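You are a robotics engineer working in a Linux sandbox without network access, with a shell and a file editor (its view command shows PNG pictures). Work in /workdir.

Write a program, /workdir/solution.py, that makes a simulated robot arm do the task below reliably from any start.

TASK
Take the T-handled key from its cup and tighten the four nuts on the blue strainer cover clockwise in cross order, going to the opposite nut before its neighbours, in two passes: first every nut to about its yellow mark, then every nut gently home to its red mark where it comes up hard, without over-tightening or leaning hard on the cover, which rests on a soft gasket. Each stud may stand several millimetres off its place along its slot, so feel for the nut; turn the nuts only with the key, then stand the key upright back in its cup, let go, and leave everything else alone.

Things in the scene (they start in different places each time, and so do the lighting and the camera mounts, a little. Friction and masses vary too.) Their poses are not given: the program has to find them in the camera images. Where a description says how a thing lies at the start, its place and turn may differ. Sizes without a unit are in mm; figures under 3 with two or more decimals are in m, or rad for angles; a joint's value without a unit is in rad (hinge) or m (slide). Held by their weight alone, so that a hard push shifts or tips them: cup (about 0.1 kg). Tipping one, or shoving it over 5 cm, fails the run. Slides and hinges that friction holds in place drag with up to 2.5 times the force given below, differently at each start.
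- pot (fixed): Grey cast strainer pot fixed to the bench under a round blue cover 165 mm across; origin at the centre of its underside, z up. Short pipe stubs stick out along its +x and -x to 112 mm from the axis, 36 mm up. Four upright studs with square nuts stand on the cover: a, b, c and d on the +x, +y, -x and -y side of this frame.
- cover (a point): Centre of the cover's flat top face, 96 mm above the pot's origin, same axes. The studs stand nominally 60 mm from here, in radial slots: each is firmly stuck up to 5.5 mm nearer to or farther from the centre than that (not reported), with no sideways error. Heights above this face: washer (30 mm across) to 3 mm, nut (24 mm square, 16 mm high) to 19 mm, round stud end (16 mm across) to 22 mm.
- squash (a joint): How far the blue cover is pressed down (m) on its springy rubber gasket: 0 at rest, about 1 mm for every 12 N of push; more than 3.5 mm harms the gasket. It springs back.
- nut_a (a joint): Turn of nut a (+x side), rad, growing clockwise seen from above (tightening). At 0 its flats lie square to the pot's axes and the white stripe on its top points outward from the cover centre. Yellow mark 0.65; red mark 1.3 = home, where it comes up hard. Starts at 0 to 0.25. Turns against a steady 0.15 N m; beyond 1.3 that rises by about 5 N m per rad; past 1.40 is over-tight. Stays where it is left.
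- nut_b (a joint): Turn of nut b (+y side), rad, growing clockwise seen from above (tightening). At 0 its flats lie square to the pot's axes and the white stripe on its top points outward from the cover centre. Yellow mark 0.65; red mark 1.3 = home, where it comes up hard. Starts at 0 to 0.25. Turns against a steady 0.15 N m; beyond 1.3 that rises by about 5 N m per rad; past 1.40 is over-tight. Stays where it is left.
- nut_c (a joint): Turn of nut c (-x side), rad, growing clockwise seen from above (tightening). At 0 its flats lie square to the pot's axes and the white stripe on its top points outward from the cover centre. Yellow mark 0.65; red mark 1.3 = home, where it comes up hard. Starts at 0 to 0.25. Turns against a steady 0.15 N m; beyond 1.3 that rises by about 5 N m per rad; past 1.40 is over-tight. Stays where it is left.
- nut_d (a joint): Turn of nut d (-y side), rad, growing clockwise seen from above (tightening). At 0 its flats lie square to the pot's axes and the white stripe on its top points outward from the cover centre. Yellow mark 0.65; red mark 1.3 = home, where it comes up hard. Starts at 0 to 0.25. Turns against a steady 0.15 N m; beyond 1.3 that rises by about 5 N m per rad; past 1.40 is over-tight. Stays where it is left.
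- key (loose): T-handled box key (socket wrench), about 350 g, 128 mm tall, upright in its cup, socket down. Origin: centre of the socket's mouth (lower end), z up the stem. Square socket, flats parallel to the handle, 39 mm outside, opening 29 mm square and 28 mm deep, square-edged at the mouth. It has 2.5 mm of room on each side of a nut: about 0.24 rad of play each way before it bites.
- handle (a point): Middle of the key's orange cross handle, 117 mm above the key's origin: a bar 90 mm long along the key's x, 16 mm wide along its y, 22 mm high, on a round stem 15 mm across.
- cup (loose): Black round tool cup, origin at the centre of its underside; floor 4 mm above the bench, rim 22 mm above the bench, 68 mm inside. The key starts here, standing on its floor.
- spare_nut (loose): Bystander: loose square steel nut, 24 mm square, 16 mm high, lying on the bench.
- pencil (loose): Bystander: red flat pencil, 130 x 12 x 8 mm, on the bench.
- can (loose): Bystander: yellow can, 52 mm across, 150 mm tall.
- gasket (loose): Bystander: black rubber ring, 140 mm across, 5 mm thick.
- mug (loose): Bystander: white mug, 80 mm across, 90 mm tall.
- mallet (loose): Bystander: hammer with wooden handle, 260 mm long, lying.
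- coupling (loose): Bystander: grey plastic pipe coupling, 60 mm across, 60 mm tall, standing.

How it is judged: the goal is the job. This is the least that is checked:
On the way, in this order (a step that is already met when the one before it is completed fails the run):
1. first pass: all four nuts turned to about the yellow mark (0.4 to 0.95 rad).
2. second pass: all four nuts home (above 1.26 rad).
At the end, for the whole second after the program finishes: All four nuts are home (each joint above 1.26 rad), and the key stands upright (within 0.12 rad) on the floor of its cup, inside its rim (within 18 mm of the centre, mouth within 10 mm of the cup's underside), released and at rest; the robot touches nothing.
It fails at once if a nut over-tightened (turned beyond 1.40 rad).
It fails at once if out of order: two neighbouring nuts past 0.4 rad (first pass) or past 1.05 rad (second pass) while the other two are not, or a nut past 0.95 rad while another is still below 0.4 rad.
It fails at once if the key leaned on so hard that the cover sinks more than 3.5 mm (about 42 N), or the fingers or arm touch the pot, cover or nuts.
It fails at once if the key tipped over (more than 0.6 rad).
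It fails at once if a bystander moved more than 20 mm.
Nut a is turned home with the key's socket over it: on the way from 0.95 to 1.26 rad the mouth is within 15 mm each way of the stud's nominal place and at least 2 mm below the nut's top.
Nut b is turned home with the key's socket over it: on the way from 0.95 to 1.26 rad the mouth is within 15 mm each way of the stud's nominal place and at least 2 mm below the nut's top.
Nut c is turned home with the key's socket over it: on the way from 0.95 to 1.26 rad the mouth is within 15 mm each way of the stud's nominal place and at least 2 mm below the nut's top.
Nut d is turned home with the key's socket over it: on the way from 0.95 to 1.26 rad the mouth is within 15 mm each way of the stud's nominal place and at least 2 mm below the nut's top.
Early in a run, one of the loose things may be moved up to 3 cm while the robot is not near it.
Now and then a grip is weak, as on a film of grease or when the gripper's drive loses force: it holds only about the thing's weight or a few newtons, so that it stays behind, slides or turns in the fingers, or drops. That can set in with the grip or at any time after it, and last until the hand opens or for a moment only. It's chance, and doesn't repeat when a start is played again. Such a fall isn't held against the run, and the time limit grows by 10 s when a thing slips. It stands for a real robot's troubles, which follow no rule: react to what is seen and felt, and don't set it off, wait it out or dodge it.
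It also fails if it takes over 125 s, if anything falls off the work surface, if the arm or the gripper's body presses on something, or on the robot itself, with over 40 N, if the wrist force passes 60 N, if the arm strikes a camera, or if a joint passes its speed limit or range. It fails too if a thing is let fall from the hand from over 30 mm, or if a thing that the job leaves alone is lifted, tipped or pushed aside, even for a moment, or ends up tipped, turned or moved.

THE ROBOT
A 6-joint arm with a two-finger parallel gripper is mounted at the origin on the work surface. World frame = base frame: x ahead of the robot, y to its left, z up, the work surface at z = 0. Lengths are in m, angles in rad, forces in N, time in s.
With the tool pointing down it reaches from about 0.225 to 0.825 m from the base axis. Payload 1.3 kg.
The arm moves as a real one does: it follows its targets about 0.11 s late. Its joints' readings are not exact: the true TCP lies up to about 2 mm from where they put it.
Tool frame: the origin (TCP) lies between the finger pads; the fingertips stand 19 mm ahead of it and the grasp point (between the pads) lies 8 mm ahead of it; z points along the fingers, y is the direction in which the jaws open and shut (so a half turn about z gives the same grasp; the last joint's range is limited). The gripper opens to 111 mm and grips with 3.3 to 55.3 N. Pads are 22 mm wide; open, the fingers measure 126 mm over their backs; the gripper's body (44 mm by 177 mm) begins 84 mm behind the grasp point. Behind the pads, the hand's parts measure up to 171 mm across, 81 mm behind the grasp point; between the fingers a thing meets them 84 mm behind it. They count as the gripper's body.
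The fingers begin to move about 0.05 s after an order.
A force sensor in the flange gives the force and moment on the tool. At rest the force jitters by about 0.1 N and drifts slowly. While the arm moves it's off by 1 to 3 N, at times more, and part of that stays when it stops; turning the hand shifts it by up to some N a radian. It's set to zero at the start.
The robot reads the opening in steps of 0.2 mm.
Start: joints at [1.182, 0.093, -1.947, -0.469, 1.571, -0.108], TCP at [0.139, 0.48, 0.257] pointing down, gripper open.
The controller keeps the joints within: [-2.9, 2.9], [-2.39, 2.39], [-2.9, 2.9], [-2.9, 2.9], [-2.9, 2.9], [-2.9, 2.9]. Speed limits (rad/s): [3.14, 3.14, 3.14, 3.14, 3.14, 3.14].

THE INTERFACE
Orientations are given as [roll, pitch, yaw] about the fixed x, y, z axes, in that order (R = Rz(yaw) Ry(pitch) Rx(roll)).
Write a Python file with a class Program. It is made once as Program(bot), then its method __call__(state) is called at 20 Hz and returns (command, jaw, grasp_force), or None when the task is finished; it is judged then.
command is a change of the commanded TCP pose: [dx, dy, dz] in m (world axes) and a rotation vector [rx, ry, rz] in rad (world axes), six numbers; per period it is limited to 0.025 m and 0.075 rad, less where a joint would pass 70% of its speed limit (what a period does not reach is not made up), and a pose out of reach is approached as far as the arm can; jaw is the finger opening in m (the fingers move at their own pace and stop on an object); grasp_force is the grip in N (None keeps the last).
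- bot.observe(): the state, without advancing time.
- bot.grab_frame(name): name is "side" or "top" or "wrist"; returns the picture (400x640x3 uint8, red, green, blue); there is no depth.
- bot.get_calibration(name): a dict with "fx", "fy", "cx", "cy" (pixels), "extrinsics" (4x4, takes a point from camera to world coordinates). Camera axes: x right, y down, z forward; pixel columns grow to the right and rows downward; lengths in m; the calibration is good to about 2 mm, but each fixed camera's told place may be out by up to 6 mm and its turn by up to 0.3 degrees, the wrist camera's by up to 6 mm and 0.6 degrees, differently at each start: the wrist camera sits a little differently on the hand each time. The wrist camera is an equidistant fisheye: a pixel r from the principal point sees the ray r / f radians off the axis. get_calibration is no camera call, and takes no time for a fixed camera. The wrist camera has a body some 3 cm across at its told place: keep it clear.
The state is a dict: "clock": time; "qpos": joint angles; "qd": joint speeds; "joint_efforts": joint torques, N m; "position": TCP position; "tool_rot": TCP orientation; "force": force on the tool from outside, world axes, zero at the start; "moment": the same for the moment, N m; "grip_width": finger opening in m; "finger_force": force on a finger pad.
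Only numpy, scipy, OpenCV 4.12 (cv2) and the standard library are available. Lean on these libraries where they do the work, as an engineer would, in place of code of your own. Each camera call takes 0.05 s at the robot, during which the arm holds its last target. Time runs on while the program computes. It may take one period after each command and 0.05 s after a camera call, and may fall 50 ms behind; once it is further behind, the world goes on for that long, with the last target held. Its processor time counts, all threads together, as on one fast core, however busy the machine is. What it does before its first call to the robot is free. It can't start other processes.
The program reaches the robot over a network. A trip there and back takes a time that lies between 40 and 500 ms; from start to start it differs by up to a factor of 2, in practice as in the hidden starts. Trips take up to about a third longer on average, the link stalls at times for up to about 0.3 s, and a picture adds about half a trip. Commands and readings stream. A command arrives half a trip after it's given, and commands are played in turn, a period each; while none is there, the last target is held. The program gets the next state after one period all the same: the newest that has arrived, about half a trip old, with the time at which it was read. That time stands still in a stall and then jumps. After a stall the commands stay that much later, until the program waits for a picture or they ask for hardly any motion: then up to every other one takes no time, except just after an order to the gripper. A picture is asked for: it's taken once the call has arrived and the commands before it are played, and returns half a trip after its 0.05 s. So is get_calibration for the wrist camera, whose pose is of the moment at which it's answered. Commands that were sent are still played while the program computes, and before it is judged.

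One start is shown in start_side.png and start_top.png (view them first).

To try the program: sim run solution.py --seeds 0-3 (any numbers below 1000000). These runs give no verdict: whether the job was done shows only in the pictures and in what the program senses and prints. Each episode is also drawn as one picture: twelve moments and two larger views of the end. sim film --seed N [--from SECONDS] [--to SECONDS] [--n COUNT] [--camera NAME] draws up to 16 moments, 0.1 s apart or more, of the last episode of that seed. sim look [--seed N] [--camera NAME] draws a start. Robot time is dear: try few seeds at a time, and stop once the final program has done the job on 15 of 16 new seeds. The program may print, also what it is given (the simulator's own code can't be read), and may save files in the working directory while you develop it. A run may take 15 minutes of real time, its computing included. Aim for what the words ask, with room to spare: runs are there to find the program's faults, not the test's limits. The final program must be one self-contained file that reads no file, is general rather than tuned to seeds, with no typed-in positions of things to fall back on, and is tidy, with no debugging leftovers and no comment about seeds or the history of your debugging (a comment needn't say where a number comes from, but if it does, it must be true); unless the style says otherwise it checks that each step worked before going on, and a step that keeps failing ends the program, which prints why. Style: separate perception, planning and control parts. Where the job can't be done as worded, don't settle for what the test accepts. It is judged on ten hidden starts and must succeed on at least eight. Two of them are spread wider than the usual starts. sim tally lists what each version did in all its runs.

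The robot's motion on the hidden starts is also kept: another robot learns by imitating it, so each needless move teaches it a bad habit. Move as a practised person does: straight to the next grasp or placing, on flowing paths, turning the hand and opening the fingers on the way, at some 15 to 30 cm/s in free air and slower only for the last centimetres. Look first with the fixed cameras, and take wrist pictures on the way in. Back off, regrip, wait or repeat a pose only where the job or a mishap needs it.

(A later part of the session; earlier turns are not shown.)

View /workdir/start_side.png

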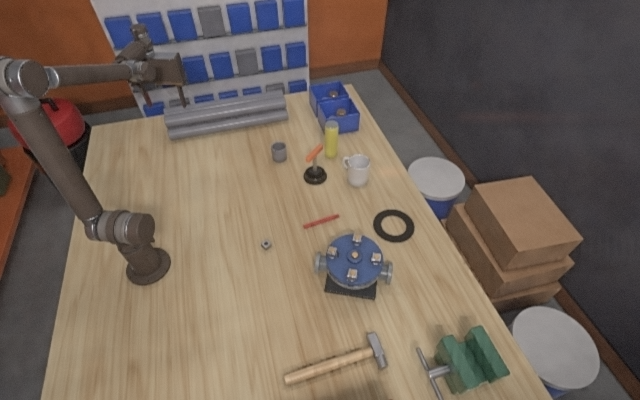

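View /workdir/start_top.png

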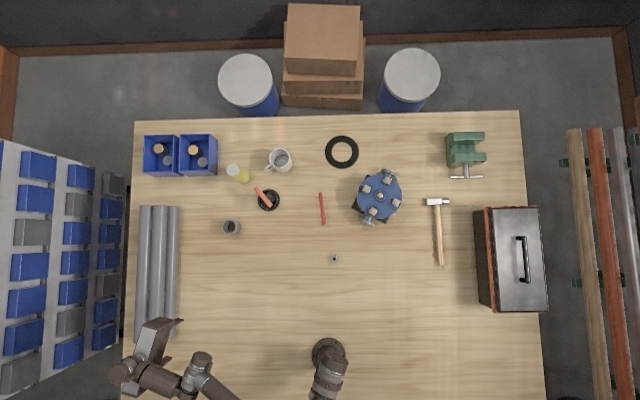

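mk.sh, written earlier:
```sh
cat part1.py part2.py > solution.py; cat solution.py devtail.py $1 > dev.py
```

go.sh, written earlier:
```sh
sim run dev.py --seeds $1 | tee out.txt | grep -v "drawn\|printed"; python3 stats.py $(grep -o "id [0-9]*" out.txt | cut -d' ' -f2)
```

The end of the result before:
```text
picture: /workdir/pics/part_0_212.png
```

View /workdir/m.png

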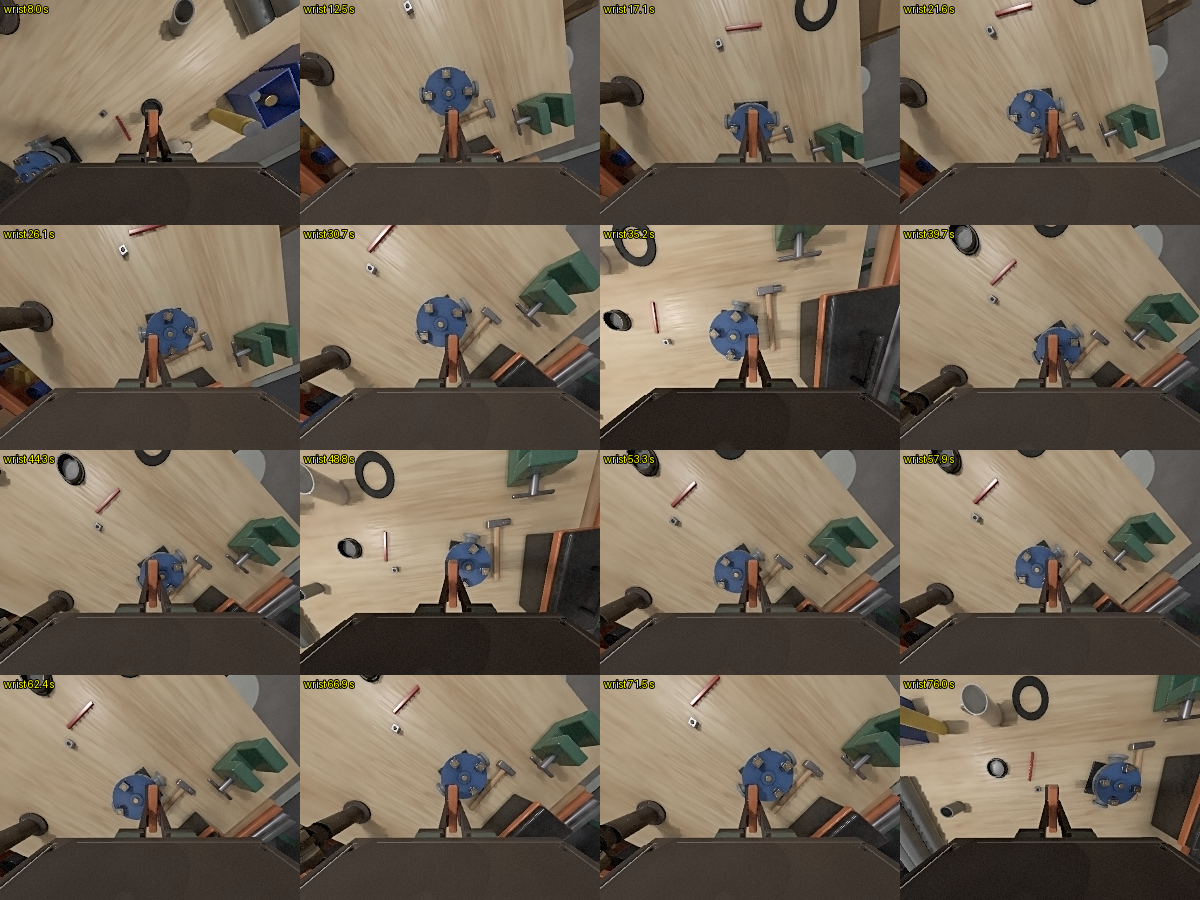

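```bash
cd /workdir && sh go.sh 212; ID=$(grep -o "id [0-9]*" out.txt | cut -d' ' -f2); python3 stats.py -v $ID; python3 show.py $ID | head -9 | cut -c1-260
```

```text
seed 212: ran (79.95 s, 0.65 s of it while the program computed)
  peaks (forces smoothed over 0.04 s; joint_speed as a share of its limit): {'wrist_N': 10.78, 'joint_speed': 0.4}
    refind [-0.0, 0.0, -3.1, 0.0, 0.0, 0.0] [1.0, 0.1, 3.4, -8.0, -12.8, -2.1]
    refind [0.9, 0.2, 3.6, -7.7, -16.5, -2.8] [-0.3, 0.2, -2.2, -0.9, -2.1, -1.2]
    BLOCKED t=38.6 [ 0.4804 -0.2537  0.1143  0.6475] [-0.53 -0.85] aim [ 0.4787 -0.2529  0.1263  0.6462]
    refind [-0.3, 0.2, -2.2, -0.3, -3.3, -0.4] [-0.3, 0.1, -2.1, -2.1, 1.6, 0.3]
    BLOCKED t=52.1 [ 0.5229 -0.3296  0.1152  0.652 ] [-0.87  0.5 ] aim [ 0.5211 -0.3282  0.1272  0.6513]
    BLOCKED t=60.9 [ 0.4006 -0.2906  0.1148  0.6437] [-0.16  0.99] aim [ 0.3989 -0.2887  0.1268  0.6439]
    refind [-0.2, 0.1, -2.0, -2.9, 2.7, 0.4] [-0.2, 0.1, -2.0, -4.8, 3.7, 0.4]
    done: all four nuts came up hard, and the key stands in its cup
    id 45294 t 77.8583 0:0.18/0.12 1:0.06/0.12 2:0.21/0.12 3:0.14/0.12 0:0.61/0.61 1:0.61/0.61 2:0.63/0.61 0:0.59/0.61 1:0.60/0.61 3:1.30/1.35 0:1.32/1.34 1:1.32/1.34 2:0.64/0.61 3:1.30/1.35 | rest err 0.6/1 0.3/0 0.3/1 1.3/2 0.9/3 1.2/3 0.4/1
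1 run
45294 T 77.9 pics 9 trip~0.29 cupshift [0.7 0.1] potshift [0.2 0.9]
    n 13 key angles 0.89 0.89 0.89 0.90 1.63 0.61 0.61 1.62 0.61 1.62 0.61 0.63 1.61 | run 0.00-0.40 over 0.30 track 1.7 entry-off nan Flat 6.4 Fz 13.3
45294 T 77.9 pics 9 trip~0.29 cupshift [0.7 0.1] potshift [0.2 0.9]
  t 13.6 in 0.13 bite 0.43 max 0.895 run 0.40 pk 0.42 track [1.2 1.2] centre-entry [ 1.5 -0.3] centre [-15.3 -55.1] z 104.5 Fin 0.7 Fturn 2.3 Fz 6.1 Fout 2.2
  t 18.0 in 0.05 bite 0.35 max 0.892 run 0.33 pk 0.34 track [-0.  -0.2] centre-entry [1.2 0. ] centre [20.5 55.9] z 104.2 Fin 0.9 Fturn 3.7 Fz 6.6 Fout 2.0
  t 22.4 in 0.17 bite 0.42 max 0.886 run 0.28 pk 0.31 track [ 0.3 -0. ] centre-entry [0.7 0.4] centre [ 62.8 -19.6] z 104.7 Fin 0.5 Fturn 4.3 Fz 6.6 Fout 1.8
  t 26.8 in 0.20 bite 0.49 max 0.895 run 0.23 pk 0.24 track [-0.  -0.2] centre-entry [1.6 0.4] centre [-59.4  19.8] z 104.2 Fin 0.6 Fturn 3.8 Fz 7.2 Fout 1.8
  t 31.6 in 0.61 bite 0.89 max 1.629 run 0.38 pk 0.68 track [-0.6  0.4] centre-entry [-2.  -0.2] centre [-18. -55.] z 101.9 Fin 0.7 Fturn 3.4 Fz 3.9 Fout 2.6
  t 37.5 in 0.61 bite 0.00 max 0.612 run 0.00 pk 0.01 track [ 1.4 -0.7] centre-entry [nan nan] centre [nan nan] z 115.8 Fin 13.9 Fturn 0.1 Fz 13.3 Fout 6.4
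  t 40.2 in 0.61 bite 0.00 max 0.612 run 0.00 pk 0.01 track [ 0.8 -0.6] centre-entry [ 0.  -0.1] centre [20.9 50.8] z 115.3 Fin 12.8 Fturn 0.4 Fz 13.0 Fout 5.1
  t 45.3 in 0.60 bite 0.91 max 1.620 run 0.31 pk 0.60 track [0.4 0.2] centre-entry [-1.3 -1. ] centre [17.1 55.5] z 102.5 Fin 0.7 Fturn 2.3 Fz 2.8 Fout 2.4
  t 50.9 in 0.61 bite 0.00 max 0.606 run 0.00 pk -0.01 track [ 0.8 -0.2] centre-entry [-0.4  0.1] centre [ 63.3 -19.8] z 115.5 Fin 11.7 Fturn 0.5 Fz 11.7 Fout 3.0
  t 54.2 in 0.61 bite 0.87 max 1.616 run 0.29 pk 0.59 track [ 0.  -0.1] centre-entry [-1.7 -0.7] centre [ 59.5 -19.8] z 102.0 Fin 0.9 Fturn 3.5 Fz 3.7 Fout 3.0
  t 59.8 in 0.61 bite 0.00 max 0.614 run 0.00 pk 0.01 track [ 0.2 -0.3] centre-entry [ 0.1 -0.1] centre [-59.   19.4] z 114.8 Fin 11.9 Fturn 1.1 Fz 12.4 Fout 2.9
  t 62.7 in 0.61 bite 0.00 max 0.625 run 0.00 pk -0.00 track [ 0.6 -0.6] centre-entry [ 0.6 -0.6] centre [-57.   20.7] z 114.5 Fin 11.9 Fturn 2.0 Fz 12.1 Fout 2.9
  t 67.7 in 0.64 bite 0.88 max 1.609 run 0.21 pk 0.47 track [0.5 0.3] centre-entry [-1.3 -1.2] centre [-63.   19.2] z 102.7 Fin 0.9 Fturn 2.7 Fz 3.5 Fout 2.3
    n 13 key angles 0.89 0.89 0.89 0.90 1.63 0.61 0.61 1.62 0.61 1.62 0.61 0.63 1.61 | run 0.00-0.40 over 0.30 track 1.7 entry-off nan Flat 6.4 Fz 13.3
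1.3 y/take_picture mnt [ 2.4 -4.9 -1.4  9.6  1.3  1.1] jit [0. 0. 0.] pot [ 460.  -308.     0.  -319.2    0.     0.     0.     0. ] key [ 568.   170.   121.     0.     0.  2356.2] cup [0. 0.] 0.12 0.12 0.12 0.12
4.7 y/take_picture mnt [ 2.4 -5.1 -1.5  8.5  1.3  1.2] jit [ 0.  -0.   0.4] pot [ 460.  -308.     0.  -319.2    0.     0.     0.     0. ] key [ 566.6  175.2  120.7    0.1    0.2 -691.5] cup [564.9 177.2] 0.12 0.12 0.12 0.12
11.6 r/take_picture mnt [ 2.6 -5.9 -1.9  3.7  0.1  0.7] jit [-0.  -0.  -0.1] pot [ 458.  -309.5    0.2 -312.5    3.6   -0.7    5.3   -2.1] key [  0.9   0.2   3.6  -7.7 -16.5  -2.8] cup [565.3 176.5] 0.18 0.06 0.21 0.14
31.0 r/take_picture mnt [ 2.7 -5.9 -1.9  3.8 -0.5  1.2] jit [ 0.  -0.5  0.1] pot [ 457.6 -309.     0.2 -312.3    3.4   -0.8    5.4   -2.1] key [-0.3  0.2 -2.2 -0.3 -3.3 -0.4] cup [565.3 176.5] 0.61 0.61 0.61 0.61
43.3 r/take_picture mnt [ 2.6 -5.7 -1.8  4.7  0.2  1.7] jit [-0.7 -0.4  0.2] pot [ 458.  -308.5    0.1 -313.5    3.4   -0.8    5.4   -2.1] key [-0.2  0.1 -2.  -2.9  2.7  0.4] cup [565.3 176.6] 0.61 0.60 0.61 1.35
65.8 r/take_picture mnt [ 2.4 -5.7 -1.8  5.1  1.8  1.9] jit [-0.  -0.1  0.6] pot [ 458.2 -308.6   -0.2 -313.4    3.4   -0.9    5.4   -2.1] key [-0.2  0.1 -2.  -6.4  3.7  0.4] cup [565.4 176.9] 1.34 1.34 0.64 1.35
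74.5 k/take_picture mnt [ 2.4 -5.6 -1.8  5.2  1.8  1.9] jit [-0. -0. -0.] pot [ 458.2 -308.6   -0.2 -313.4    3.4   -0.9    5.4   -2.1] key [-0.2  0.1 -2.  -6.5  3.6  0.4] cup [565.6 177.3] 1.34 1.34 1.33 1.35
78.4 k/take_picture mnt [ 2.4 -5.7 -1.8  5.1  1.8  1.9] jit [ 0.  -0.   0.1] pot [ 458.2 -308.6   -0.2 -313.4    3.4   -0.9    5.4   -2.1] key [ 568.   178.1  120.7    0.     0.  -110.1] cup [565.6 177.3] 1.34 1.34 1.33 1.35
0.0 with_key/fetch_key/find_key/glide; 4.1 with_key/fetch_key/find_key/look/hold; 4.2 with_key/fetch_key/glide; 5.9 with_key/fetch_key/hold_until; 6.6 with_key/inspect_cover/view_nut/glide; 10.6 with_key/inspect_cover/look_at_cover/look/hold; 11.1 with_key/fir
/workdir/stats.py:16: RuntimeWarning: Mean of empty slice.
  c=M[mid,:2].mean(0); tq=f[:k-a+1,5]; run=np.median(tq[tq>.07]) if (tq>.07).any() else 0
numpy/_core/_methods.py:136: RuntimeWarning: invalid value encountered in divide
  ret = um.true_divide(
/workdir/stats.py:16: RuntimeWarning: Mean of empty slice.
  c=M[mid,:2].mean(0); tq=f[:k-a+1,5]; run=np.median(tq[tq>.07]) if (tq>.07).any() else 0
numpy/_core/_methods.py:136: RuntimeWarning: invalid value encountered in divide
  ret = um.true_divide(
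```

```bash
cd /workdir && cat > t14.py <<'E'
import pickle,numpy as np,cv2,sys,glob
from solution import *
np.set_printoptions(precision=1,suppress=True,linewidth=200)
def upto(f):
    log,pics,cal,lens,told=pickle.load(open(f,'rb'))
    if len(pics)<7 or not pics[3][4][2]: return None
    x=pics[1][4][0]; sc=Scene(told,x[12:14],x[15]); sc.leave_key(x[20:23],0)
    def B(p): sc.begin(Picture(p[1],lens,True),hand_pose(p[2]),p[2]['grip_width'])
    B(pics[1]); sc.calibrate_on_hand(); B(pics[2]); sc.see_standing_key(x[20:23],.05,[CUP_FLOOR]); sc.see_cup(sc.key[:3,3],10)
    sc.take_key(hand_pose(next(l[1] for l in log if l[1]['finger_force']>30))); B(pics[3]); return sc,pics,B
if __name__=='__main__':
  ims=[]
  for f in sorted(glob.glob('data/r_*')):
    r=upto(f)
    if not r: continue
    sc,pics,B=r
    points,tangents=handle_outline(sc.eye("key"),True); rear=(abs(tangents[:,1])>.5)&(points[:,0]<0)
    px,nm=sc.drawn("key",points[rear],tangents[rear]); row=px[:,1].mean(); px[:,1]=np.minimum(px[:,1],sc.body_row())
    sh=sc.picture.align(px,nm,0,25,ORANGE)[1]
    print(f,'rear %.1f body %.1f shift %d'%(row,sc.body_row(),sh),sc.x[:6]*1e3)
    c=px.mean(0).astype(int); u0,v0=c[0]-30,c[1]-30; K=4
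    big=cv2.resize((255*(pics[3][1][v0:v0+55,u0:u0+60]/255.)**0.7).astype(np.uint8),None,fx=K,fy=K,interpolation=cv2.INTER_CUBIC)
    for q in px: cv2.circle(big,tuple(((q-[u0,v0]+.5)*K).astype(int)),1,(0,255,0),-1)
    cv2.putText(big,f[7:12]+' %d'%sh,(2,215),0,.6,(255,255,0),1); ims.append(big)
  while len(ims)%8: ims.append(ims[0]*0)
  cv2.imwrite('m.png',np.vstack([np.hstack(ims[i:i+8]) for i in range(0,len(ims),8)])[...,::-1])
E
python3 t14.py
```

View /workdir/m.png

```text
data/r_41987.pkl rear 344.2 body 354.3 shift 0 [ 3.2 -2.5 -1.   4.   1.4  0.4]
data/r_42072.pkl rear 341.6 body 346.7 shift -1 [-0.4  2.2  3.3  6.8 -0.7 -1. ]
data/r_42195.pkl rear 344.6 body 353.4 shift 0 [ 0.8 -1.2  1.5  1.1  0.8  1.9]
data/r_42593.pkl rear 338.1 body 343.9 shift 0 [-4.9  0.4 -0.   0.2 -2.9  7.6]
data/r_42729.pkl rear 339.4 body 342.5 shift -1 [ 1.  -0.2 -3.6  3.6  0.9  3.8]
data/r_42853.pkl rear 341.7 body 349.3 shift 0 [-0.7 -0.3  0.9  1.5 -0.7 -1.1]
data/r_43053.pkl rear 342.0 body 350.0 shift 0 [-0.2 -2.6 -3.6  3.2 -1.1 -3.6]
data/r_43060.pkl rear 331.9 body 327.3 shift 0 [ 0.1  3.2 -5.6  0.9  1.2  0.1]
data/r_43478.pkl rear 334.9 body 334.4 shift 0 [-0.1  2.5 -2.4  1.5  0.1  4.5]
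data/r_43575.pkl rear 345.4 body 356.3 shift -2 [-1.  -2.8 -0.3  3.9  0.6  3.3]
data/r_43827.pkl rear 346.0 body 357.9 shift -1 [-1.9 -3.7 -0.5  2.8 -0.6  4.4]
data/r_44005.pkl rear 345.7 body 364.4 shift -3 [  1.7  -7.7  -0.7 -18.    1.2  -1.9]
data/r_44087.pkl rear 337.7 body 339.6 shift 1 [ 0.5  2.1 -0.5  2.9 -0.4 -4.3]
data/r_44139.pkl rear 343.1 body 350.8 shift -1 [-2.7 -2.4 -2.6  2.6 -2.7 -3.9]
data/r_44787.pkl rear 346.2 body 357.3 shift 1 [ 0.3 -3.8 -1.5  3.1 -1.5 -5.2]
data/r_44846.pkl rear 336.7 body 337.5 shift 0 [ 1.   1.6 -2.6  2.8  1.   4.1]
data/r_44964.pkl rear 345.4 body 356.3 shift 0 [ 2.8 -1.3  1.8  7.1  2.2 -2.1]
data/r_45095.pkl rear 337.2 body 338.1 shift 0 [ 2.2  3.8  2.   3.7  0.8 -5.9]
data/r_45294.pkl rear 349.4 body 363.1 shift 6 [ 2.4 -5.1 -1.5  8.5  1.3  1.2]
data/r_45435.pkl rear 345.0 body 357.2 shift 1 [ 1.1 -3.5 -0.5  0.6 -1.2 -3. ]
data/r_45454.pkl rear 334.0 body 333.0 shift 0 [ 3.   3.8 -0.2 -1.4  0.9 -5.1]
data/r_45802.pkl rear 344.5 body 354.7 shift -1 [-3.4 -4.  -2.2 -0.5 -1.6  3.2]
data/r_45807.pkl rear 341.0 body 348.5 shift 1 [-3.   0.6  2.6 -0.4 -1.6 -6.3]
data/r_45995.pkl rear 335.8 body 337.4 shift 1 [-1.2 -0.6 -6.8 -0.7 -0.3 -1.6]
```

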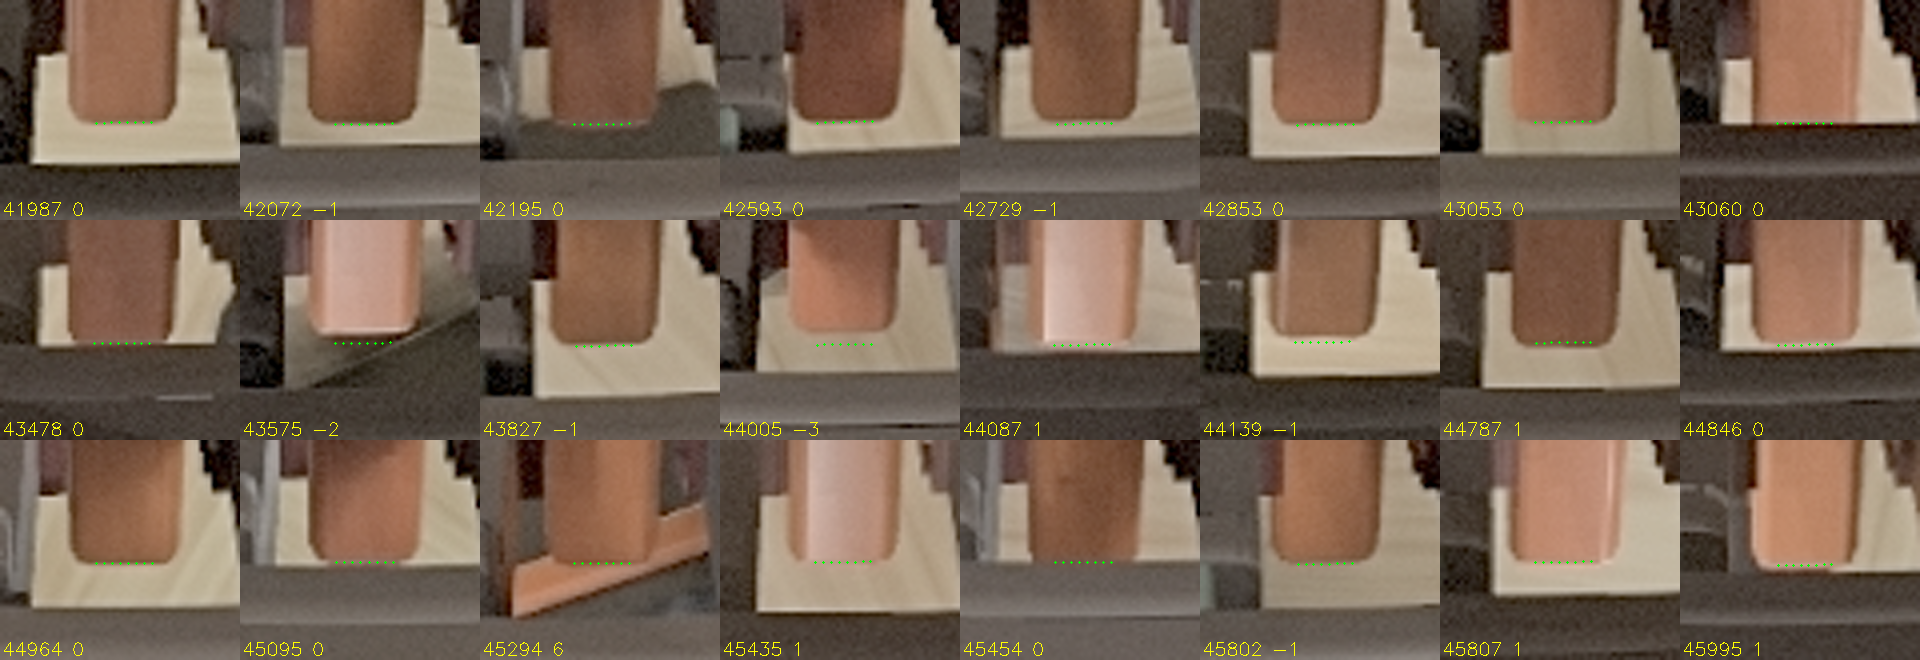

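```bash
cd /workdir && cat > t15.py <<'E'
from t14 import *
ims=[]
for f in sorted(glob.glob('data/r_*')):
    log,pics,cal,lens,told=pickle.load(open(f,'rb')); p=pics[1]
    sc=Scene(told,[0,0],0); sc.leave_key([.5,0,.12],0); sc.begin(Picture(p[1],lens,True),hand_pose(p[2]),p[2]['grip_width']); r0=sc.body_row()
    fingers=joined(*(finger_outline(side,sc.opening) for side in (-1,1)))
    sc.fit(lambda rough:[sc.trace("hand",fingers,(18*rough,18*rough),3.5)]); r1=sc.body_row(); x1=sc.x[:6].copy()
    c=sc.pixels('hand',BODY_EDGE).astype(int)
    col=p[1][c[1]-24:c[1]+25,c[0]-25:c[0]+25,1].mean(1)
    sc=Scene(told,[0,0],0); sc.leave_key([.5,0,.12],0); sc.begin(Picture(p[1],lens,True),hand_pose(p[2]),p[2]['grip_width']); sc.calibrate_on_hand()
    print(f[7:12],'%.1f %.1f %.1f'%(r0,r1-r0,sc.body_row()-r1),x1*1e3,sc.x[:6]*1e3,col[::4].astype(int))
    if f[7:12] in('44005','45294'):
        im=cv2.resize(p[1][200:400],None,fx=3,fy=3)
        for q in sc.pixels('hand',np.vstack([fingers[0],BODY_EDGE])): cv2.circle(im,tuple(((q-[0,200]+.5)*3).astype(int)),2,(0,255,0),-1)
        ims.append(im)
cv2.imwrite('m.png',np.vstack(ims)[...,::-1])
E
python3 t15.py
```

View /workdir/m.png

```text
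41897 346.3 6.6 -4.1 [ 1.  -1.2  1.2  1.   0.6  2.9] [1.  0.  0.1 7.9 0.5 3.1] [128 128 129 129 129 119  32  33  52  27  33  32  33]
41987 346.3 9.8 -1.8 [ 3.2 -2.9 -0.4  1.4  1.8  0.3] [ 3.2 -2.4 -0.9  4.5  1.8  0.4] [133 132 131 129 128 133  12  21  35  47  18  19  18]
42072 346.4 4.6 -4.3 [-0.4  1.   4.5  0.2 -0.5 -1.1] [-0.4  2.1  3.3  6.7 -0.7 -1.1] [141 140 140 140 141  29  24  27  38  26  26  26  28]
42195 346.3 7.4 -0.3 [ 0.9 -1.3  1.6  0.9  0.6  1.8] [ 0.9 -1.2  1.5  1.4  0.6  1.8] [133 133 133 131 130 130 109  32  34  49  31  33  33]
42593 346.4 -1.4 -1.0 [-5.1  0.3  0.5 -0.  -2.   7.3] [-5.1  0.7  0.2  1.7 -1.9  7.4] [133 133 133 132 131 132  76  32  36  57  31  32  33]
42729 346.4 -1.3 -2.5 [ 1.  -0.9 -2.6  0.3  1.   3.5] [ 1.  -0.  -3.3  4.7  1.   3.7] [124 123 123 123 123 124  30  32  51  30  32  32  32]
42853 346.3 3.5 -0.6 [-0.8 -0.5  1.1  0.5 -0.5 -1.1] [-0.8 -0.3  0.9  1.5 -0.5 -1.1] [116 118 121 123 124 126  98  49  49  67  48  46  45]
43053 346.4 5.6 -1.9 [-0.3 -3.  -2.8  1.1 -0.4 -3.7] [-0.3 -2.4 -3.4  4.4 -0.6 -3.7] [136 136 136 136 136 142  18  20  30  22  20  20  18]
43060 346.3 -16.5 -2.5 [ 0.2  2.7 -4.5 -1.9  0.3 -0.1] [ 0.2  3.5 -5.3  2.5  0.3 -0. ] [138 138 137 137 137 143  13  20  31  20  20  20  20]
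43478 346.3 -9.9 -2.0 [-0.1  2.  -1.7 -1.   0.2  4.4] [-0.1  2.6 -2.2  2.4  0.1  4.5] [143 143 143 143 143 148  36  41  41  45  36  33  30]
43575 346.4 11.3 -1.5 [-0.9 -3.2  0.2  1.7  0.   3.2] [-0.9 -2.8 -0.2  4.2  0.   3.3] [156 156 156 155 151 147  42  31  34  44  31  31  31]
43827 346.3 12.9 -1.3 [-2.  -3.9  0.1  1.8 -0.4  4.2] [-2.  -3.4 -0.3  4.  -0.4  4.3] [109 111 112 112 113 117  46  45  52  72  43  44  43]
44005 346.3 8.5 9.8 [ 1.8 -4.1 -3.3  1.5  0.9 -1.6] [  1.7  -7.2  -0.2 -15.1   1.2  -2. ] [87 87 88 89 91 96 51 54 69 33 53 54 54]
44087 346.4 -4.2 -2.6 [ 0.5  1.4  0.4 -0.4 -0.3 -4.4] [ 0.5  2.2 -0.4  3.9 -0.3 -4.4] [128 128 128 128 128 134  30  32  34  27  28  27  26]
44110 346.4 -1.2 -2.8 [ 0.6 -0.7 -2.3  0.3 -0.9 -9.7] [ 0.6  0.2 -3.2  4.9 -1.  -9.8] [158 156 155 155 154 162  26  29  40  30  31  30  29]
44139 346.4 6.7 -2.3 [-2.9 -2.7 -1.4  1.1 -1.9 -4.3] [-2.9 -2.  -2.1  5.1 -2.1 -4.1] [138 137 137 137 136 139  15  20  39  27  17  17  17]
44787 346.4 12.3 -1.4 [ 0.1 -4.  -0.9  1.8 -0.6 -5.4] [ 0.1 -3.6 -1.3  4.2 -0.7 -5.4] [133 133 132 131 130 131  34  39  44  62  34  35  33]
44846 346.3 -6.6 -2.3 [ 1.   1.  -1.9 -0.6  1.1  3.9] [ 1.   1.7 -2.5  3.3  1.2  4.1] [138 138 137 137 137 142  12  19  24  24  17  18  17]
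44964 346.4 13.6 -3.6 [ 3.  -2.2  3.   1.8  1.2 -2.2] [ 3.  -1.1  2.   8.   1.1 -2.1] [123 122 121 122 121 123  44  45  59  59  45  45  45]
45095 346.4 -5.3 -3.0 [ 2.2  3.   2.9 -0.9  0.5 -5.9] [ 2.3  3.8  2.1  3.9  0.4 -5.9] [128 128 128 128 129 132  29  31  44  32  32  32  32]
45294 346.4 20.4 -3.6 [ 2.3 -6.1 -0.3  3.1  1.4  1. ] [ 2.4 -4.9 -1.4  9.6  1.3  1.1] [109 110 111 112 113 111  45  44  64  41  44  46  45]
45435 346.3 11.3 -0.4 [ 0.9 -3.3 -0.1  1.6 -0.  -3.1] [ 0.9 -3.2 -0.2  2.2 -0.1 -3.1] [152 152 151 150 146 143 120  45  44  49  40  39  37]
45454 346.4 -12.0 -1.3 [ 3.   3.7  0.6 -1.6  1.1 -5.2] [ 3.   4.1  0.2  0.5  1.2 -5.2] [133 134 134 134 134 138  28  30  37  56  31  31  31]
45802 346.3 7.9 0.5 [-3.5 -3.6 -2.2  1.4 -1.3  3.1] [-3.5 -3.8 -2.   0.5 -1.2  3.1] [128 128 128 127 126 125 108  26  30  42  34  30  30]
45807 346.3 2.2 0.1 [-2.9  0.7  2.6  0.1 -2.2 -6.3] [-2.8  0.6  2.7  0.  -2.3 -6.4] [149 146 143 137 131 124  98  40  40  49  35  36  35]
45852 346.4 12.5 -2.4 [-2.1 -1.9  3.5  1.5 -1.4 -0.1] [-2.1 -1.2  2.8  5.5 -1.3  0.1] [136 136 135 134 134 139  12  21  24  47  19  21  20]
45995 346.4 -7.8 -1.1 [-1.2 -0.6 -6.1 -0.7 -0.3 -1.7] [-1.2 -0.2 -6.5  1.4 -0.3 -1.7] [141 140 138 138 136 136  46  41  42  42  36  36  34]
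```

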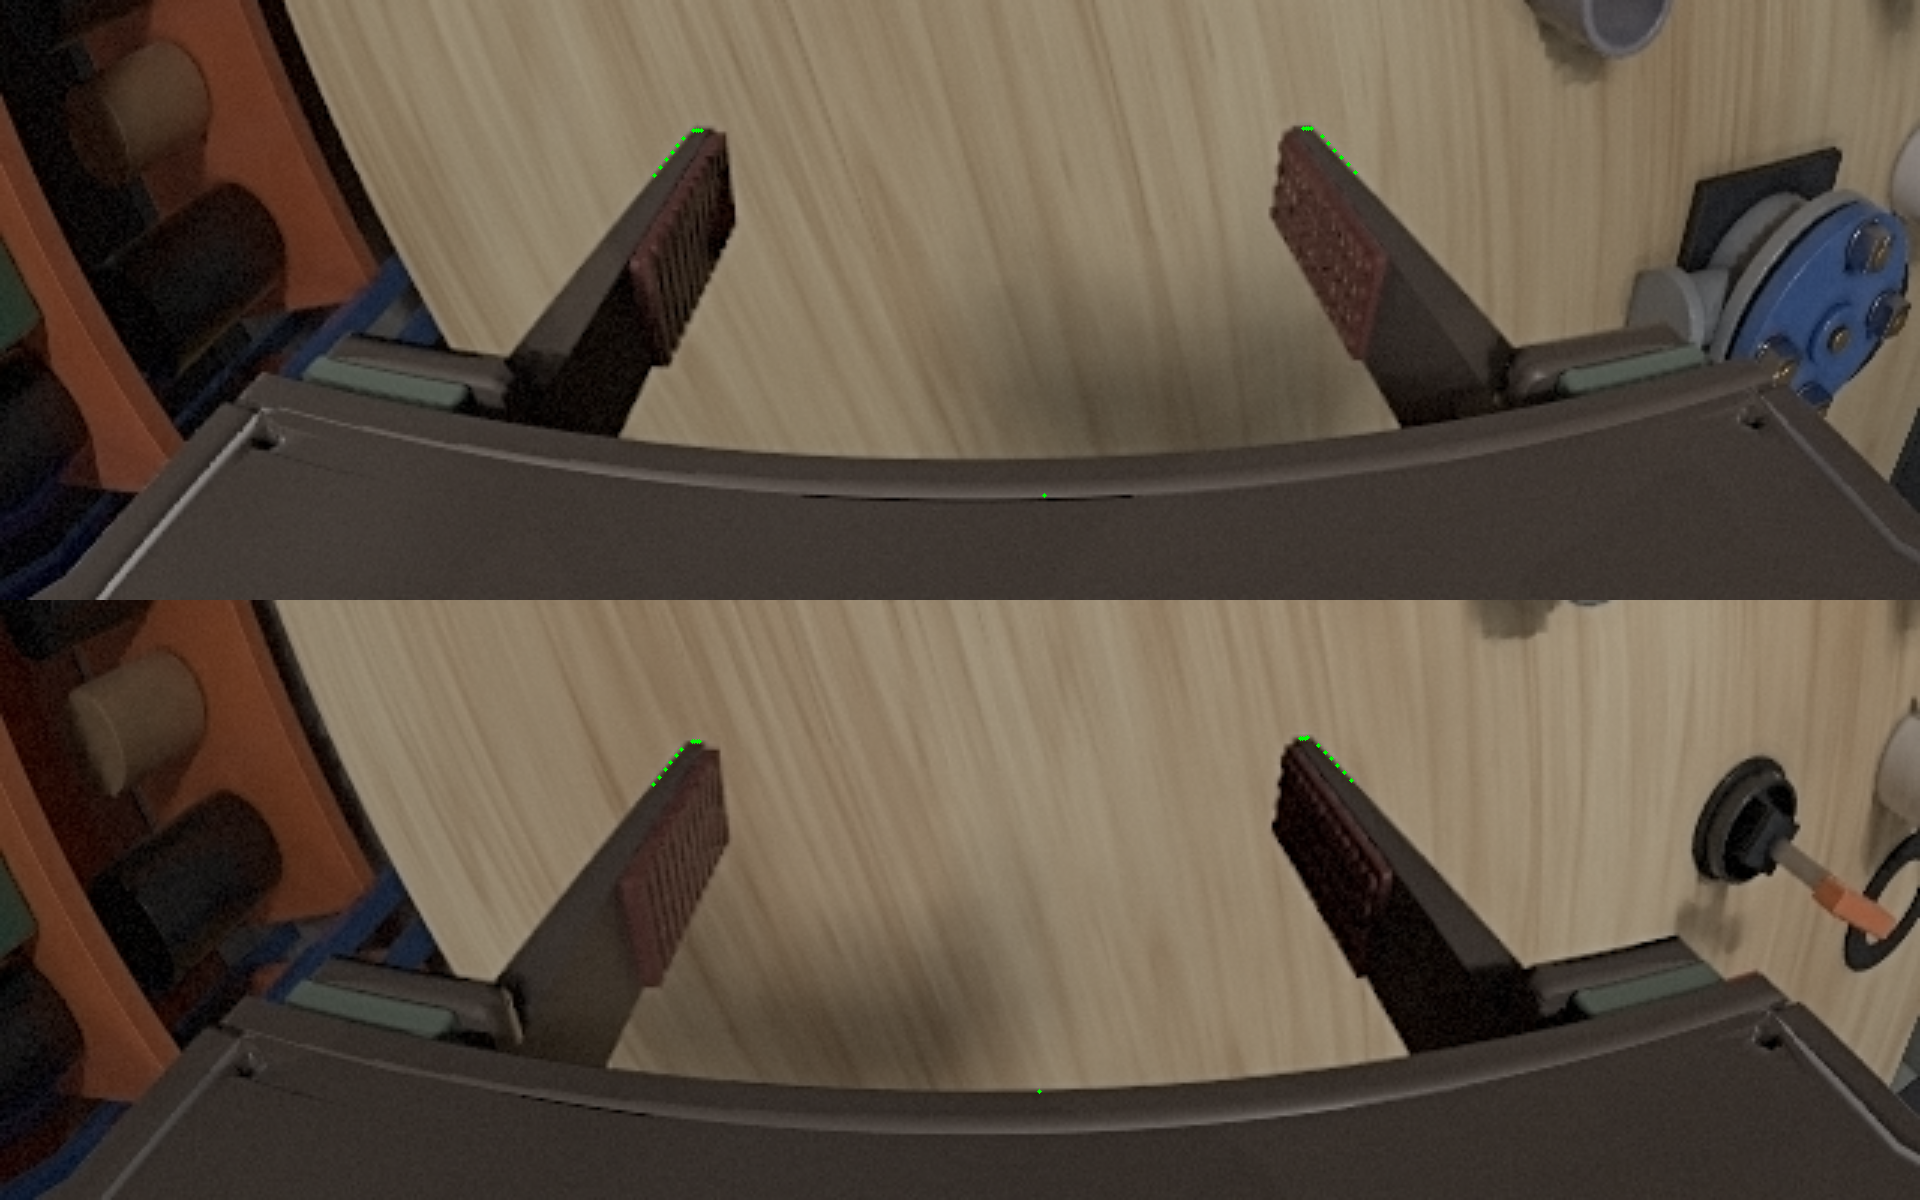

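```bash
cd /workdir && cp solution.py old/solution_v15.py && python3 - <<'E'
from ed import Ed
rep=Ed('part1.py')
rep('(0, 22 * rough), sigma=1.5','(0, 5 * rough), sigma=1.5')
rep('''    def held_key_has_slid(self):
        """Whether the rear end of what shows of the handle is off its place in the picture."""
''','''    def held_key_has_slid(self, either_way):
        """Whether the handle's rear end shows that the key has slid down in the fingers, or either way."""
''')
rep('''        return abs(self.picture.align(pixels, normals, 0, 25, ORANGE)[1]) > 2
''','''        rise = self.picture.align(pixels, normals, 0, 25, ORANGE)[1]
        return rise < -2 or (either_way and rise > 2)
''')
rep=Ed('part2.py')
rep("self.scene.held_key_has_slid()","self.scene.held_key_has_slid(either_way=self.doubt > 0)")
E
sh mk.sh; diff old/solution_v15.py solution.py; cat > t16.py <<'E'
import pickle,glob,sys,numpy as np
sys.path.insert(0,'old'); import solution_v15 as A, solution as N
def replay(M,f):
    log,pics,cal,lens,told=pickle.load(open(f,'rb'))
    if len(pics)<7 or not pics[3][4][2]: return None
    x=pics[1][4][0]; sc=M.Scene(told,x[12:14],x[15]); sc.leave_key(x[20:23],0)
    def B(p): sc.begin(M.Picture(p[1],lens,True),M.hand_pose(p[2]),p[2]['grip_width'])
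    B(pics[1]); sc.calibrate_on_hand(); B(pics[2]); sc.see_standing_key(x[20:23],.05,[M.CUP_FLOOR]); sc.see_cup(sc.key[:3,3],10)
    sc.take_key(M.hand_pose(next(l[1] for l in log if l[1]['finger_force']>30))); S=[];X=[]
    for i,p in enumerate(pics[3:-1]):
        B(p); s=sc.held_key_has_slid(*([False] if M is N else [])); S.append(int(s))
        if s: sc.refind_held_key(True,.04)
        if p is not pics[-2]: sc.see_cover(i==0); X.append(sc.x.copy())
    return S,np.array(X)
for f in sorted(glob.glob('data/r_*')):
    a=replay(A,f)
    if a: n=replay(N,f); print(f,a[0],n[0],'max diff %.2f'%(abs(a[1]-n[1]).max()*1e3),(n[1][0,20:26]*1e3).round(1))
E
python3 t16.py
```

```text
439c439
<         self.fit(lambda rough: [self.trace("hand", body, (0, 22 * rough), sigma=1.5)])
---
>         self.fit(lambda rough: [self.trace("hand", body, (0, 5 * rough), sigma=1.5)])
471,472c471,472
<     def held_key_has_slid(self):
<         """Whether the rear end of what shows of the handle is off its place in the picture."""
---
>     def held_key_has_slid(self, either_way):
>         """Whether the handle's rear end shows that the key has slid down in the fingers, or either way."""
477c477,478
<         return abs(self.picture.align(pixels, normals, 0, 25, ORANGE)[1]) > 2
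---
>         rise = self.picture.align(pixels, normals, 0, 25, ORANGE)[1]
>         return rise < -2 or (either_way and rise > 2)
867c868
<         slid = self.scene.held_key_has_slid()
---
>         slid = self.scene.held_key_has_slid(either_way=self.doubt > 0)
data/r_41987.pkl [0, 0, 0] [0, 0, 0] max diff 0.00 [-0.5  0.1 -3.4 -0.8 -2.4 -0.4]
data/r_42072.pkl [0, 0, 0] [0, 0, 0] max diff 0.00 [ 0.  -0.1 -2.9 -1.3 -5.  -2. ]
data/r_42195.pkl [0, 1, 0] [0, 0, 0] max diff 2.11 [-2.1 -0.1 -3.1 -0.9 -4.5  0. ]
data/r_42593.pkl [0, 0, 0, 0] [0, 0, 0, 0] max diff 0.00 [ 0.4  0.1 -3.5 -0.7 -0.5 -0.2]
data/r_42729.pkl [0, 0, 0] [0, 0, 0] max diff 0.00 [-0.   0.1 -3.3 -0.3 -3.7 -0. ]
data/r_42853.pkl [0, 0, 0] [0, 0, 0] max diff 0.00 [-0.6 -0.  -3.4  0.5 -0.9 -0.8]
data/r_43053.pkl [0, 0, 0] [0, 0, 0] max diff 0.00 [-0.4 -0.1 -3.4 -3.6 -3.8 -0.5]
data/r_43060.pkl [0, 0, 0, 0] [0, 0, 0, 0] max diff 0.00 [-0.7 -0.  -3.3 -2.8  3.1  1.7]
data/r_43478.pkl [0, 0, 0] [0, 0, 0] max diff 0.00 [-0.6  0.1 -3.3 -0.9 -2.7  0.2]
data/r_43575.pkl [0, 0, 0] [0, 0, 0] max diff 0.00 [ 2.   0.  -3.1  0.4 -1.1 -0.7]
data/r_43827.pkl [0, 0, 0] [0, 0, 0] max diff 0.00 [-0.4  0.1 -3.6  1.2  1.7 -0.8]
data/r_44005.pkl [1, 0, 0] [0, 0, 0] max diff 16.55 [ 0.7  0.  -2.7 -1.2 -3.9 -0.7]
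data/r_44087.pkl [0, 0, 0] [0, 0, 0] max diff 0.00 [-0.9 -0.1 -3.3  0.3 -1.  -2.3]
data/r_44139.pkl [0, 0, 0] [0, 0, 0] max diff 0.00 [ 1.2  0.  -2.9 -0.7  0.8 -0.5]
data/r_44787.pkl [0, 0, 0] [0, 0, 0] max diff 0.00 [-1.  -0.  -3.  -1.5 -1.   0.2]
data/r_44846.pkl [0, 0, 0] [0, 0, 0] max diff 0.00 [-0.8  0.1 -3.3  0.1  1.8  0.8]
data/r_44964.pkl [0, 0, 0] [0, 0, 0] max diff 0.00 [-0.4 -0.  -3.6 -1.2  4.   0.5]
data/r_45095.pkl [0, 0, 0] [0, 0, 0] max diff 0.00 [-0.8 -0.  -3.2 -1.7  0.2 -0.3]
data/r_45294.pkl [1, 1, 0, 0, 0] [0, 0, 0, 0, 0] max diff 9.08 [-0.6  0.1 -2.8 -1.  -7.4 -0.5]
data/r_45435.pkl [0, 0, 0] [0, 0, 0] max diff 0.00 [ 0.2  0.1 -3.   1.1  2.2 -0.5]
data/r_45454.pkl [0, 0, 0] [0, 0, 0] max diff 0.00 [-0.7 -0.  -3.1 -0.4  3.4 -0.7]
data/r_45802.pkl [0, 0, 0] [0, 0, 0] max diff 0.00 [-1.1 -0.  -3.8 -0.1  0.8 -0.3]
data/r_45807.pkl [0, 0, 0] [0, 0, 0] max diff 0.00 [-0.4 -0.  -3.2 -1.4 -5.5 -1.1]
data/r_45995.pkl [0, 0, 0] [0, 0, 0] max diff 0.00 [-0.7 -0.  -3.2 -1.1 -3.1 -0.6]
```

```bash
cd /workdir && sh go.sh 202,209,212; sim run solution.py --seeds 216-219 | tee out2.txt; python3 - <<'E'
import cv2,re,numpy as np
F=re.findall(r'/workdir/pics/\S+png',open('/workdir/out2.txt').read())
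cv2.imwrite('/workdir/m.png',np.vstack([np.hstack([cv2.imread(f)[675:] for f in F[i:i+2]]) for i in (0,2)]))
E
sim tally | tail -3; python3 -m pyflakes solution.py; grep -n -i "seed\|debug\|pickle\|open(" solution.py
```

View /workdir/m.png

```text
seed 202: ran (60.18 s, 0.34 s of it while the program computed)
  peaks (forces smoothed over 0.04 s; joint_speed as a share of its limit): {'wrist_N': 8.69, 'joint_speed': 0.4}
    done: all four nuts came up hard, and the key stands in its cup
    id 44005 t 58.125 0:0.10/0.12 1:0.12/0.12 2:0.14/0.12 3:0.08/0.12 0:0.64/0.62 1:0.64/0.62 2:0.63/0.62 | rest err 0.1/1 0.0/1 0.3/1 0.2/1 0.3/0
seed 209: ran (57.11 s, 0.39 s of it while the program computed)
  peaks (forces smoothed over 0.04 s; joint_speed as a share of its limit): {'wrist_N': 7.1, 'joint_speed': 0.38}
    done: all four nuts came up hard, and the key stands in its cup
    id 42195 t 55.2083 0:0.09/0.12 1:0.27/0.12 2:0.12/0.12 3:0.20/0.12 0:0.61/0.61 1:0.64/0.62 2:0.62/0.62 | rest err 0.3/1 0.1/1 0.8/1 0.6/1 0.4/1
seed 212: ran (64.07 s, 0.38 s of it while the program computed)
  peaks (forces smoothed over 0.04 s; joint_speed as a share of its limit): {'wrist_N': 9.26, 'joint_speed': 0.4}
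    BLOCKED t=14.4 [ 0.4415 -0.3633  0.1158  1.1249] [-0.4  -0.92] aim [ 0.4401 -0.3647  0.1273  1.1213]
    done: all four nuts came up hard, and the key stands in its cup
    id 45294 t 61.975 0:0.18/0.12 1:0.05/0.12 2:0.19/0.12 3:0.14/0.12 0:0.60/0.61 1:0.62/0.61 2:0.64/0.62 | rest err 0.6/1 0.3/1 0.6/3 1.2/3 0.3/1
3 run
44005 T 58.1 pics 7 trip~0.30 cupshift [ 1.2 -3.3] potshift [-0.4 -0.3]
    n 8 key angles 0.89 0.90 0.90 0.90 1.63 1.63 1.61 1.61 | run 0.19-0.38 over 0.31 track 2.1 entry-off 1.8 Flat 2.7 Fz 2.8
42195 T 55.2 pics 7 trip~0.21 cupshift [ 2.5 -3.2] potshift [-0.6 -0. ]
    n 8 key angles 0.90 0.90 0.89 0.90 1.62 1.61 1.63 1.61 | run 0.13-0.33 over 0.26 track 1.6 entry-off 2.2 Flat 4.6 Fz 3.0
45294 T 62.0 pics 7 trip~0.29 cupshift [0.3 0.7] potshift [-0.1  1. ]
    n 9 key angles 0.13 0.89 0.89 0.89 0.90 1.63 1.62 1.62 1.61 | run 0.00-0.39 over 0.36 track 2.7 entry-off 2.9 Flat 4.9 Fz 5.2
seed 216: ran (58.95 s, 0.32 s of it while the program computed)
  peaks (forces smoothed over 0.04 s; joint_speed as a share of its limit): {'wrist_N': 7.54, 'joint_speed': 0.4}
  printed:
    done: all four nuts came up hard, and the key stands in its cup
seed 217: ran (59.34 s, 0.29 s of it while the program computed)
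  peaks (forces smoothed over 0.04 s; joint_speed as a share of its limit): {'wrist_N': 7.69, 'joint_speed': 0.41}
  printed:
    done: all four nuts came up hard, and the key stands in its cup
seed 218: ran (61.86 s, 0.16 s of it while the program computed)
  peaks (forces smoothed over 0.04 s; joint_speed as a share of its limit): {'wrist_N': 7.61, 'joint_speed': 0.38}
  printed:
    done: all four nuts came up hard, and the key stands in its cup
seed 219: ran (59.1 s, 0.27 s of it while the program computed)
  peaks (forces smoothed over 0.04 s; joint_speed as a share of its limit): {'wrist_N': 8.4, 'joint_speed': 0.41}
  printed:
    done: all four nuts came up hard, and the key stands in its cup
seed 216 drawn, picture: /workdir/pics/film_53_216.png
seed 217 drawn, picture: /workdir/pics/film_53_217.png
seed 218 drawn, picture: /workdir/pics/film_53_218.png
seed 219 drawn, picture: /workdir/pics/film_53_219.png
4 run
version 15, solution.py: 4 runs, on seeds 212-215; peak wrist force 11 N, highest fall 0 mm, largest shift of a thing to be left alone 0 mm
version 16, dev.py: 3 runs, on seeds 202,209,212; peak wrist force 9 N, highest fall 0 mm, largest shift of a thing to be left alone 0 mm
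version 17, solution.py as it stands: 4 runs, on seeds 216-219; peak wrist force 8 N, highest fall 0 mm, largest shift of a thing to be left alone 0 mm
```

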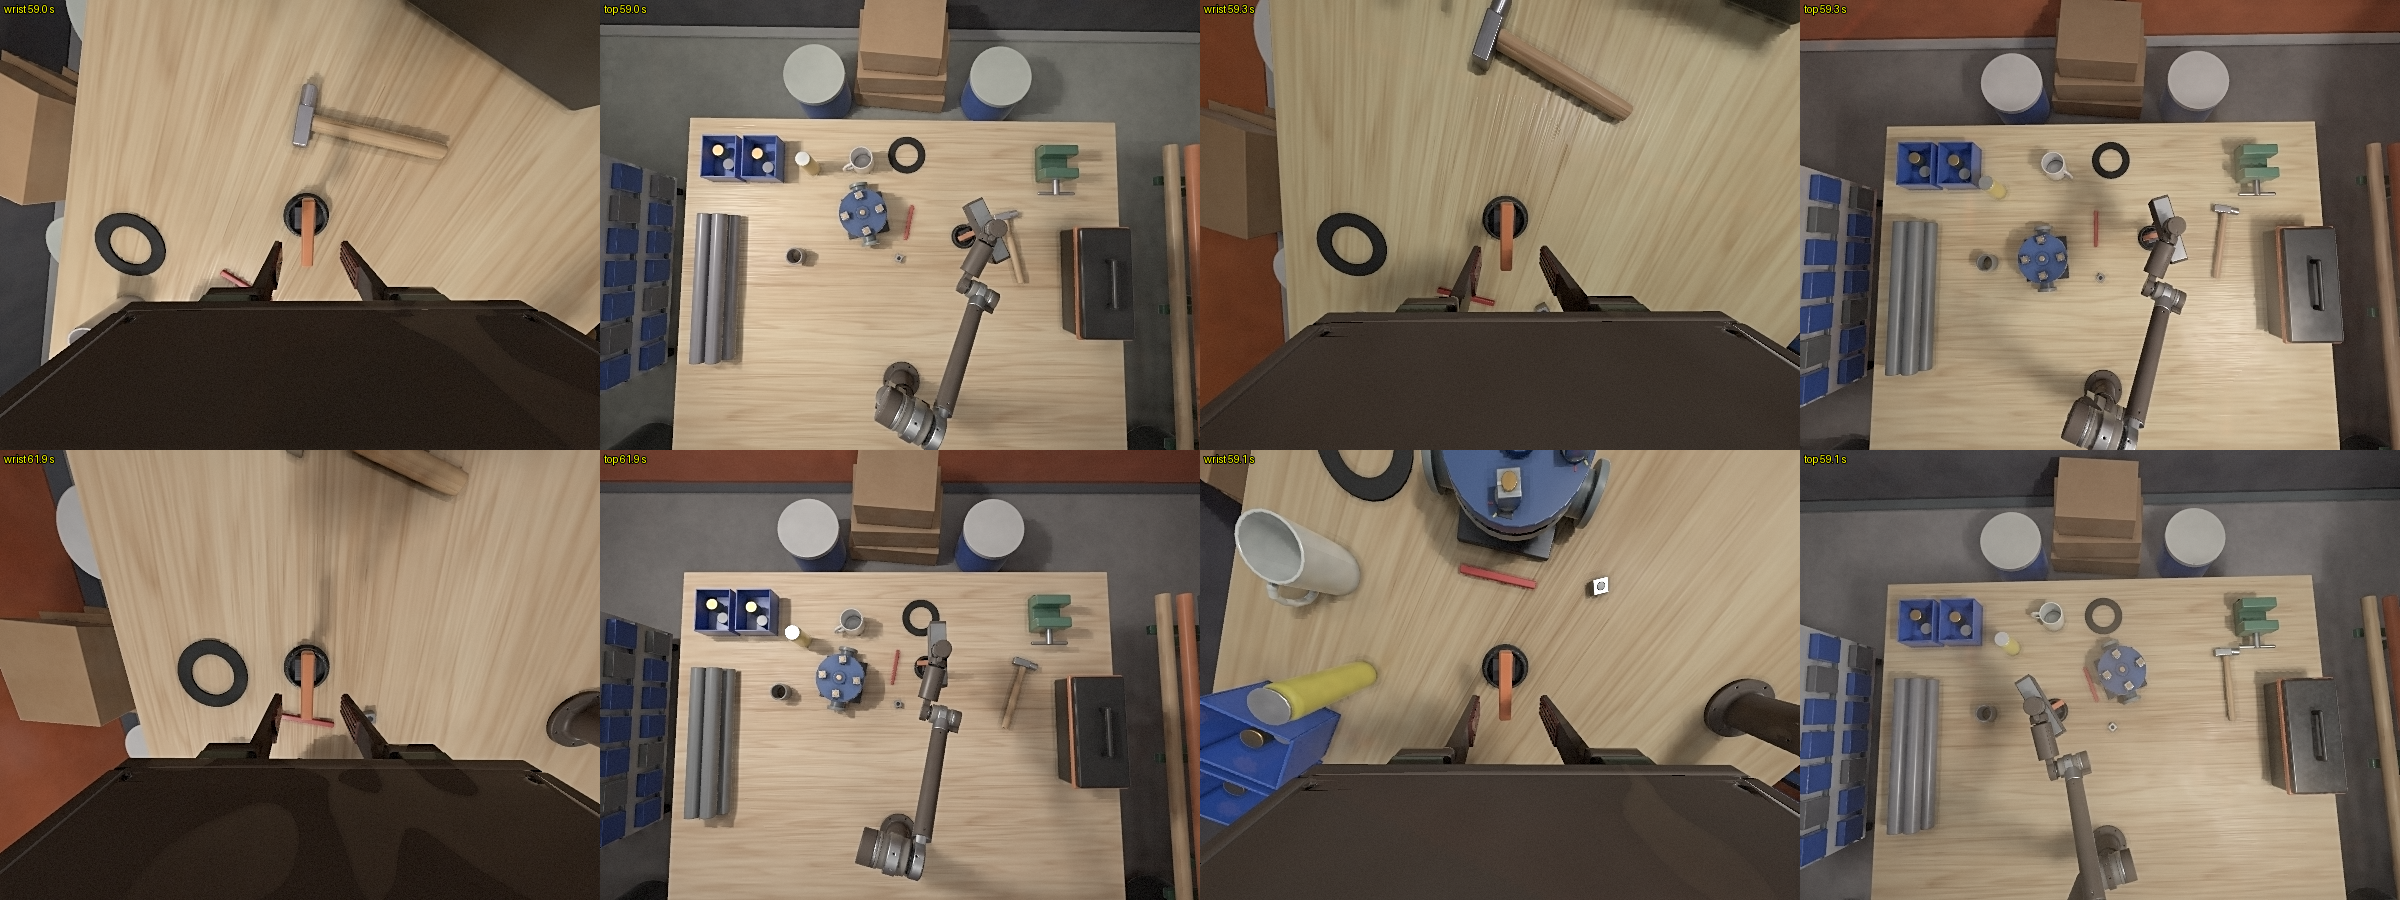

